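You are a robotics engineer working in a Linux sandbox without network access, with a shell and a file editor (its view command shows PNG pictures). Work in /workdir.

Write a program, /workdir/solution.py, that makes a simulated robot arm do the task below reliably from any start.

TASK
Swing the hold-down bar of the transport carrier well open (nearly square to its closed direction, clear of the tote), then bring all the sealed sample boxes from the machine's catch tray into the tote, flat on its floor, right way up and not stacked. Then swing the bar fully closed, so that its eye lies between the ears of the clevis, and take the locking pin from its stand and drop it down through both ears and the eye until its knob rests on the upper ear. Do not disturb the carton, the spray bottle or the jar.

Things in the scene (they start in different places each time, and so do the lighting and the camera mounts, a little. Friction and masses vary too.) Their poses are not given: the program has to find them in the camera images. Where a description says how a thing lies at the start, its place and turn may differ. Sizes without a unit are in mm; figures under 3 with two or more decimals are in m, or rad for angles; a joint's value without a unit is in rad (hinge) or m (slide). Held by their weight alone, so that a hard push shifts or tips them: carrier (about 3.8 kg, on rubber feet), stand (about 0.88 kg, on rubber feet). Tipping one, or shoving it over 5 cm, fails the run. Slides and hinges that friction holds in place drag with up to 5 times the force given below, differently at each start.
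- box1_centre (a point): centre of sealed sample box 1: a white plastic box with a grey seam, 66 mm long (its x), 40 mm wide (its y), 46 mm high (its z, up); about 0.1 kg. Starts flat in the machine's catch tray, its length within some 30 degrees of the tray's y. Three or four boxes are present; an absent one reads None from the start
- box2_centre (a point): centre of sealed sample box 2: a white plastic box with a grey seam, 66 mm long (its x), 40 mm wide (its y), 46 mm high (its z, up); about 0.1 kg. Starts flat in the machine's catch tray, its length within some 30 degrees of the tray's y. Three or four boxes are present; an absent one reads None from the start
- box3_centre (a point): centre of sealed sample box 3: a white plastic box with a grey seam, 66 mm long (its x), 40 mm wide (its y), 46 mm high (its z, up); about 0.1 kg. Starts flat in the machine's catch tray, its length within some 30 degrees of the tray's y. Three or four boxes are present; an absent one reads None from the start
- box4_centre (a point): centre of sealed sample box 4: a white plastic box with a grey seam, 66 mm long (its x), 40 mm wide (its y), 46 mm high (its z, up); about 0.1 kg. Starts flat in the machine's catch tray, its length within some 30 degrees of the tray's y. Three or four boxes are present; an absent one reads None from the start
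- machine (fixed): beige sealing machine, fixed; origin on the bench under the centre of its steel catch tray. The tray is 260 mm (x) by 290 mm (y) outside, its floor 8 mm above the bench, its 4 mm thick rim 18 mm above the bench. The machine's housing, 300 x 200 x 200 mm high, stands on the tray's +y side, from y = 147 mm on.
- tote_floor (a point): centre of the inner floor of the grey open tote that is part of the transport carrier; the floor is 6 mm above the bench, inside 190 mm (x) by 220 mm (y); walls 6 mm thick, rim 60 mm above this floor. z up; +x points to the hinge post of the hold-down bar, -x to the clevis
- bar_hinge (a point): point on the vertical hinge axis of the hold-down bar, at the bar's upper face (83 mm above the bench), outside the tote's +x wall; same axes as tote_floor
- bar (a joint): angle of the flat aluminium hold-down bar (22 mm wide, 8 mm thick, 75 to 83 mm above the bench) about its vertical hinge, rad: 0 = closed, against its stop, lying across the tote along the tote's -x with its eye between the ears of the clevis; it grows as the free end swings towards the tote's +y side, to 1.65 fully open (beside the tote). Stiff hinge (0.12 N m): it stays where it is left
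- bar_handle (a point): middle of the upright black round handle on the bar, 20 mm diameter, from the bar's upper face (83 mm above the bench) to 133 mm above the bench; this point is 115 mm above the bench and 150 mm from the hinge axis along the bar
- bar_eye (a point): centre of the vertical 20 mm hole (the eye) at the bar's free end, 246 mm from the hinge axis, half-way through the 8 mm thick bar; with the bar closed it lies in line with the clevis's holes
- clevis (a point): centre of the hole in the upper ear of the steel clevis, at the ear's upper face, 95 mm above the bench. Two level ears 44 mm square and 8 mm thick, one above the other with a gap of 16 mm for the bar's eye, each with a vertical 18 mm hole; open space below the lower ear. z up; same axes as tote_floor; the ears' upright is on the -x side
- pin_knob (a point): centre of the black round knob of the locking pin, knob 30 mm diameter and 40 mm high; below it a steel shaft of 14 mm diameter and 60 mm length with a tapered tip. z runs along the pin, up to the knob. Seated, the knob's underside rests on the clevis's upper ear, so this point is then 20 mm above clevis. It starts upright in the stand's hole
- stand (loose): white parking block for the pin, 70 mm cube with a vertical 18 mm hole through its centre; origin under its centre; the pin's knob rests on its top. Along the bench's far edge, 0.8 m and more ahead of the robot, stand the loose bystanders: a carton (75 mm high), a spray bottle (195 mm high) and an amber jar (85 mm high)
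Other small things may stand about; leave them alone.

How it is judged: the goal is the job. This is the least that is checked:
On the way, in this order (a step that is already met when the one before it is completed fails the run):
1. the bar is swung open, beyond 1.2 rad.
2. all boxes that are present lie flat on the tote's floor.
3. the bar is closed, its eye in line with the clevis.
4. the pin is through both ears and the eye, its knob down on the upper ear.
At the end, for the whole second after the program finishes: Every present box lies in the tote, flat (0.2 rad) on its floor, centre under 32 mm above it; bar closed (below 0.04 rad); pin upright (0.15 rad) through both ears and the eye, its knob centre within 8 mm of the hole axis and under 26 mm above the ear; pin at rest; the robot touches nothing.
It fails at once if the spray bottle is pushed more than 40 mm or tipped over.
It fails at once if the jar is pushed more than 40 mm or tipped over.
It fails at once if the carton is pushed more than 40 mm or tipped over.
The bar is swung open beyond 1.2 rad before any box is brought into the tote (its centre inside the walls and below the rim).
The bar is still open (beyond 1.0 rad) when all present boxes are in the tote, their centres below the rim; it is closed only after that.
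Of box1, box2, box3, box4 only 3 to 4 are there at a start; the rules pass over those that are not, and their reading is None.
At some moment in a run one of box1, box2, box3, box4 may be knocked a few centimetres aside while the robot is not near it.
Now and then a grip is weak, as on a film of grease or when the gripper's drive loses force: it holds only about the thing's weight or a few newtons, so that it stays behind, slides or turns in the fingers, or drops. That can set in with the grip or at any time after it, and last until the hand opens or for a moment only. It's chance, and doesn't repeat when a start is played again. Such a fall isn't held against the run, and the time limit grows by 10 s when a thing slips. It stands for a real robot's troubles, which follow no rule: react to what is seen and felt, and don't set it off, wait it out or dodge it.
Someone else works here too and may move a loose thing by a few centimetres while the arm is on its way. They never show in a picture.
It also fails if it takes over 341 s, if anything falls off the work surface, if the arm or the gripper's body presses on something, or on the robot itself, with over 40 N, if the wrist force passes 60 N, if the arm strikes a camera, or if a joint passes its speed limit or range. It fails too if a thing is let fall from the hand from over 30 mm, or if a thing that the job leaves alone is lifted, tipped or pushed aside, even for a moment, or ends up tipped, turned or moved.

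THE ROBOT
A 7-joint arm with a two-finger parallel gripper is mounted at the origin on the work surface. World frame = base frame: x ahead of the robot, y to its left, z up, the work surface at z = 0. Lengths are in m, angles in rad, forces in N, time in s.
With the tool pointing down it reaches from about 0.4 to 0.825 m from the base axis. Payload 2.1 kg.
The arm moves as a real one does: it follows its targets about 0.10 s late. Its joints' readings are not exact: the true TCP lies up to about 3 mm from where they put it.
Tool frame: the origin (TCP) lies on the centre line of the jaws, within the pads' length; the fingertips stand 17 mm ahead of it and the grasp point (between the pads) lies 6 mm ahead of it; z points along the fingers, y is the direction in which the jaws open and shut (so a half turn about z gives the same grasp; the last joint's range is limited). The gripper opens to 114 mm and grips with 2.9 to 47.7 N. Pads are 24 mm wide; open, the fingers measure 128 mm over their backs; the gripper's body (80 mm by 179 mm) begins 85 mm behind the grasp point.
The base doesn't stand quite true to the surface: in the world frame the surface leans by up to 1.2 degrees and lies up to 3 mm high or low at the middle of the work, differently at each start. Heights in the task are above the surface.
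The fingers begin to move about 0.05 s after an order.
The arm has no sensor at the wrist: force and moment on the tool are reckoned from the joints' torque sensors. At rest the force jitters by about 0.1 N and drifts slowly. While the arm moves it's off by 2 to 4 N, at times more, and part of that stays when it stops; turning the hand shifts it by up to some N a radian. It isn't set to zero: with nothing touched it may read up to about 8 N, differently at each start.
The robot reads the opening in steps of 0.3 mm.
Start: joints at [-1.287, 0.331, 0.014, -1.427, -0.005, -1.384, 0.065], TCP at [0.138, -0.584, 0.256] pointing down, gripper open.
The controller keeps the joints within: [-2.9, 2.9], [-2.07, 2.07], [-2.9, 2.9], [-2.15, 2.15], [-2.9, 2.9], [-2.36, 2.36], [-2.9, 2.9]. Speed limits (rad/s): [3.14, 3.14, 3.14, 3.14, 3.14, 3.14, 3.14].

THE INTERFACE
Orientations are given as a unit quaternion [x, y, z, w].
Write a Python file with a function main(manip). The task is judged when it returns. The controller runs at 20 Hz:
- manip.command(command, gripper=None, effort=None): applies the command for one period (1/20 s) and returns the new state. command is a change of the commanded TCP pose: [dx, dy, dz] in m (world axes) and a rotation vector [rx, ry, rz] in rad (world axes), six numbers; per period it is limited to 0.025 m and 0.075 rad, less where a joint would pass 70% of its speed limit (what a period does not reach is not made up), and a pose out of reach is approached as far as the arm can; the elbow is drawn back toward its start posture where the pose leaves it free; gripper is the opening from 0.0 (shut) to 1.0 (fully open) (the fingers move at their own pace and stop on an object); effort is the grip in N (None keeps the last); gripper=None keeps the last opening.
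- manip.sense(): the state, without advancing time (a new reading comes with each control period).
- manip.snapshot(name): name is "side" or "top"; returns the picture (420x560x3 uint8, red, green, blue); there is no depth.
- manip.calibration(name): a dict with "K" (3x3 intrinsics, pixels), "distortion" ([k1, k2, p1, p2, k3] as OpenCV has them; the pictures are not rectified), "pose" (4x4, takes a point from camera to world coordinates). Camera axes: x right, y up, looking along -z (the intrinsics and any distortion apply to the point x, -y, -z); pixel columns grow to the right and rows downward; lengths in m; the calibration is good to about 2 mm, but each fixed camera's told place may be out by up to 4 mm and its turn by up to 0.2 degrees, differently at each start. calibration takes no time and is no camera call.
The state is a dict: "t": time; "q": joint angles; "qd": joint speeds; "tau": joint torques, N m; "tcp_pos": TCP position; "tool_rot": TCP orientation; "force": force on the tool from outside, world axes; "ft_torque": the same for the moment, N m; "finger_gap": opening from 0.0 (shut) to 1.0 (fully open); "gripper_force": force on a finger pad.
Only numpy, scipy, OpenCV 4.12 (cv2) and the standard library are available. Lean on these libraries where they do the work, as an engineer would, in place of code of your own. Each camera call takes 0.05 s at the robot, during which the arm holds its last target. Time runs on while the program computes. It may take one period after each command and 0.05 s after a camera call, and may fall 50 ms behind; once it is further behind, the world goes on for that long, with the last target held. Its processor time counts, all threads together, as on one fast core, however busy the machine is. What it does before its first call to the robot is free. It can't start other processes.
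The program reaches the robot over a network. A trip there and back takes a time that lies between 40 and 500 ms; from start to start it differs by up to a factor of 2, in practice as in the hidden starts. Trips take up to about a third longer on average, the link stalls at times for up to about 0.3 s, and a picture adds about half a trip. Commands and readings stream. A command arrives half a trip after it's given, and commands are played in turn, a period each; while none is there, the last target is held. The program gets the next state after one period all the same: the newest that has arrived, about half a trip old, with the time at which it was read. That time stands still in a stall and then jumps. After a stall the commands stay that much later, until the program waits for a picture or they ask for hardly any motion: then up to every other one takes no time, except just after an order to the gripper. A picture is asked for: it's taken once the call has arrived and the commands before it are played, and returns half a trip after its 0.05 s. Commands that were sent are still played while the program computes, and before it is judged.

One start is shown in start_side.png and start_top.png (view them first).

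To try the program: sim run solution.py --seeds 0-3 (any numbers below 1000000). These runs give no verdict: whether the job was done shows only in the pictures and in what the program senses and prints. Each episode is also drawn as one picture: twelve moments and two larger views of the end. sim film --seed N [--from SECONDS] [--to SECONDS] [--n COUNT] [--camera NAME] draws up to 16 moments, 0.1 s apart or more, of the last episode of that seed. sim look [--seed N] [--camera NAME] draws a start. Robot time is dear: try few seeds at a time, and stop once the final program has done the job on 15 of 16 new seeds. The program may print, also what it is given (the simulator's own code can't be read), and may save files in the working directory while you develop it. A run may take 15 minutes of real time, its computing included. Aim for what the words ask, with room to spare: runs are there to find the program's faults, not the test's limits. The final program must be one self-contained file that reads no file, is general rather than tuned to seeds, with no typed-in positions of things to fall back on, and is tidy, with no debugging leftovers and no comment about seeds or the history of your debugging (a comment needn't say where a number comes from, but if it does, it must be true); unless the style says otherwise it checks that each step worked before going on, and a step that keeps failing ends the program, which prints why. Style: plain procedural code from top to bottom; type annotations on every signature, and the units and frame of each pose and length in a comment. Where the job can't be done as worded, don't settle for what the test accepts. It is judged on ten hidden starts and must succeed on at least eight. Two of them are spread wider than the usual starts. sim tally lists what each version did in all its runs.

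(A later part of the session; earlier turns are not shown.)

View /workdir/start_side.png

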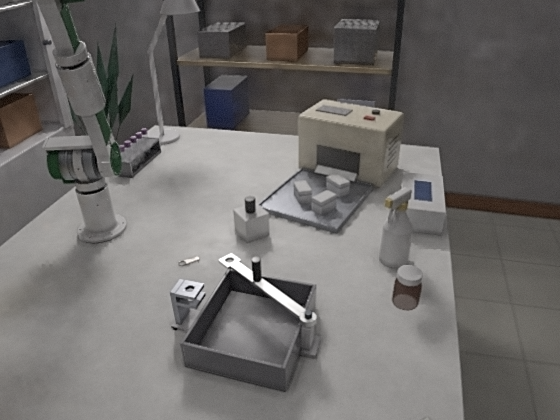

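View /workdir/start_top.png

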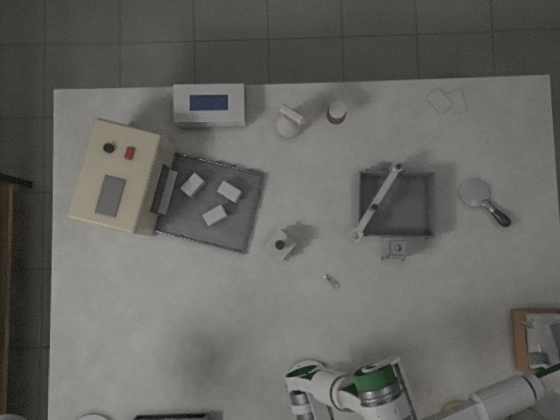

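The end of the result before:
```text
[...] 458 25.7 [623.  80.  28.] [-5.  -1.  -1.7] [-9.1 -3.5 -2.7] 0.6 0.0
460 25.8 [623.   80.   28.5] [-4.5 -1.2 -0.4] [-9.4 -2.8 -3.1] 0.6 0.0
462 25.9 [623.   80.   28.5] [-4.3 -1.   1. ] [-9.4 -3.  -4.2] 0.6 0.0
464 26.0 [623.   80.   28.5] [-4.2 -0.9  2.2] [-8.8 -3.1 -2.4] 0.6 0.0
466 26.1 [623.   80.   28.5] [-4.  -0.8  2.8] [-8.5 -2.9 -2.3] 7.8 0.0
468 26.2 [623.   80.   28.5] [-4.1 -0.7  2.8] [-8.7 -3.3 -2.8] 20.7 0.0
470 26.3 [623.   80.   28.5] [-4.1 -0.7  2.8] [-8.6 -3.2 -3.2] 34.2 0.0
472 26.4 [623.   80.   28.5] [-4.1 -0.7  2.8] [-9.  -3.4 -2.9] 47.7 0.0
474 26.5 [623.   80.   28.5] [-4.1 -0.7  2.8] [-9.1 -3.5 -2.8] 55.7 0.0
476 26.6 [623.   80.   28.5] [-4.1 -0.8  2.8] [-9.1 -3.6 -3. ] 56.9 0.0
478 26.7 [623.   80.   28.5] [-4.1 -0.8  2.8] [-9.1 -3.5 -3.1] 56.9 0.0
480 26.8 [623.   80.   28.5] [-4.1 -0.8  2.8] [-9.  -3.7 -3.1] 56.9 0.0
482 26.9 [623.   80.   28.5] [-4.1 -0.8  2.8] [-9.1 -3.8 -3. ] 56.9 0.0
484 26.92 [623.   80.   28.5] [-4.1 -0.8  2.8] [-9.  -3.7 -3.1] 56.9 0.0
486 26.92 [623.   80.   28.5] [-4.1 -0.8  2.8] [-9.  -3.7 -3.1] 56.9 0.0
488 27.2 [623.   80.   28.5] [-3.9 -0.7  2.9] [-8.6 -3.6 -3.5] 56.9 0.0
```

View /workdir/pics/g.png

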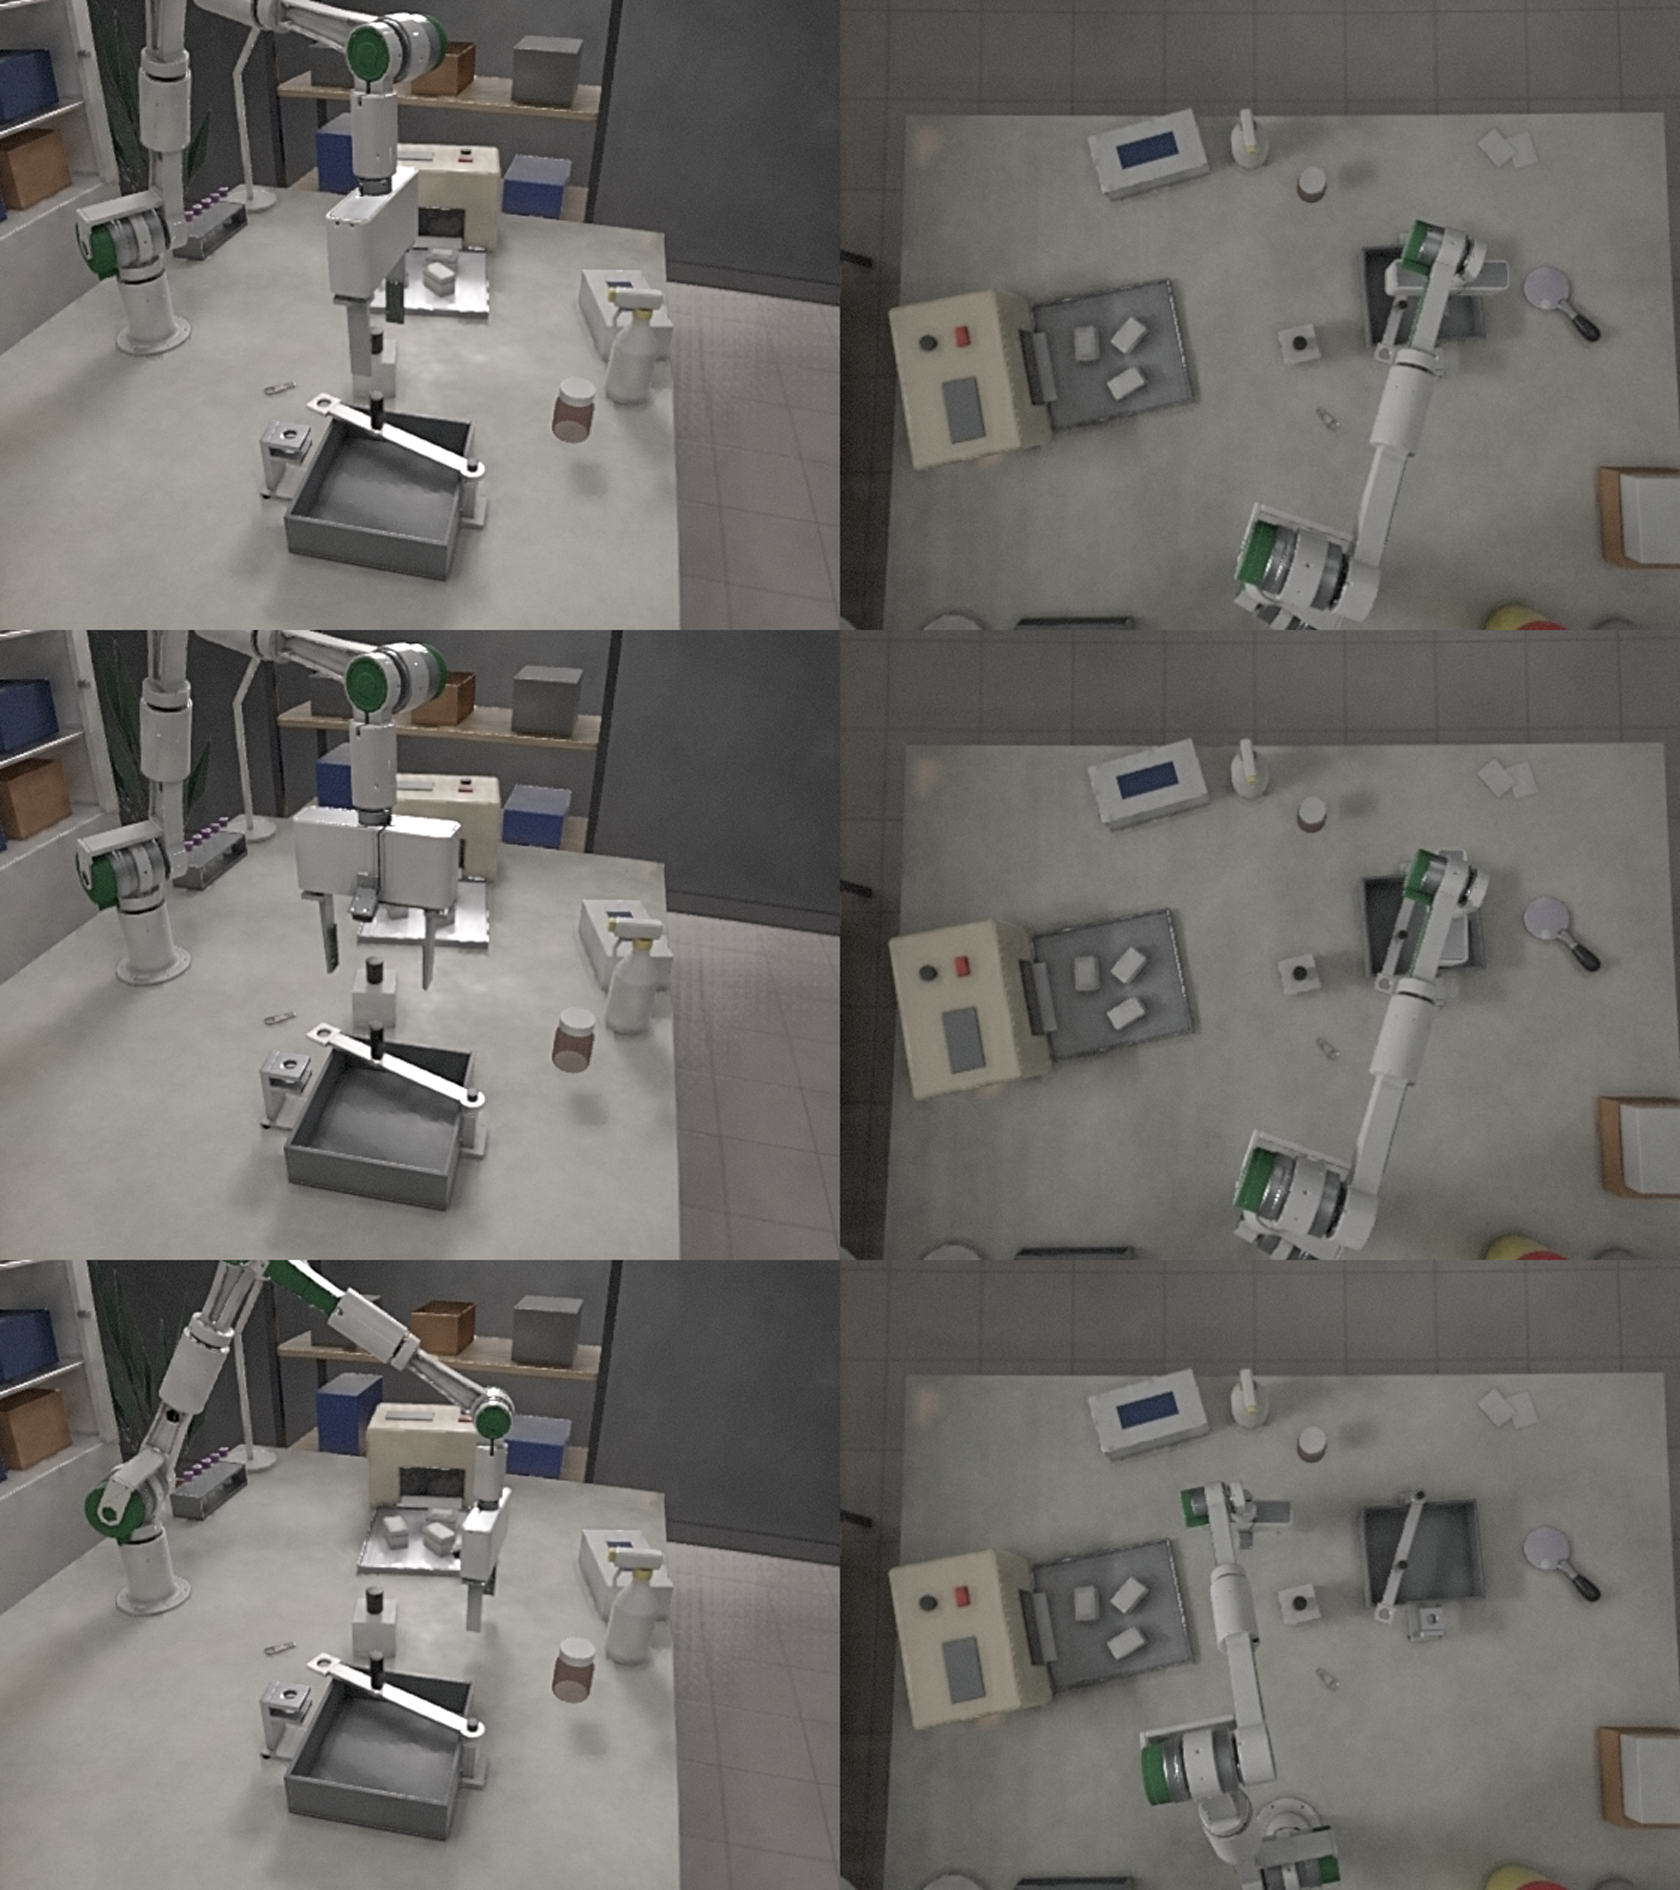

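```bash
cd /workdir; cat > dev.py <<'E'
import pickle,numpy as np,cv2
def load(s): return pickle.load(open(f'/workdir/data/s{s:03d}.pkl','rb'))
def grid(ims,n):
    while len(ims)%n: ims.append(np.zeros_like(ims[0]))
    return np.vstack([np.hstack(ims[i:i+n]) for i in range(0,len(ims),n)])
def up(a,k): return cv2.resize(np.clip(a,0,255).astype(np.uint8)[...,::-1],None,fx=k,fy=k,interpolation=cv2.INTER_CUBIC)
E
python3 - <<'E'
from dev import *
ims=[]
for s,(u,v) in {9:(190,230),11:(180,250),15:(230,215),21:(170,235),24:(170,235),33:(185,200)}.items():
    d=load(s)
    ims.append(up(np.mean(d['top'],0)[v-60:v+60,u-70:u+70]*1.4,3))
    ims.append(up(np.mean(d['side'],0)[140:260,220:380],3))
cv2.imwrite('pics/a.png',grid([np.hstack(ims[i:i+2]) for i in range(0,12,2)],2))
ims=[]
for s in (0,12,20,31):
    d=load(s); ims.append(up(np.mean(d['side'],0)[240:420,140:360]*1.2,4))
cv2.imwrite('pics/b.png',grid(ims,2))
E
```

View /workdir/pics/a.png

View /workdir/pics/b.png

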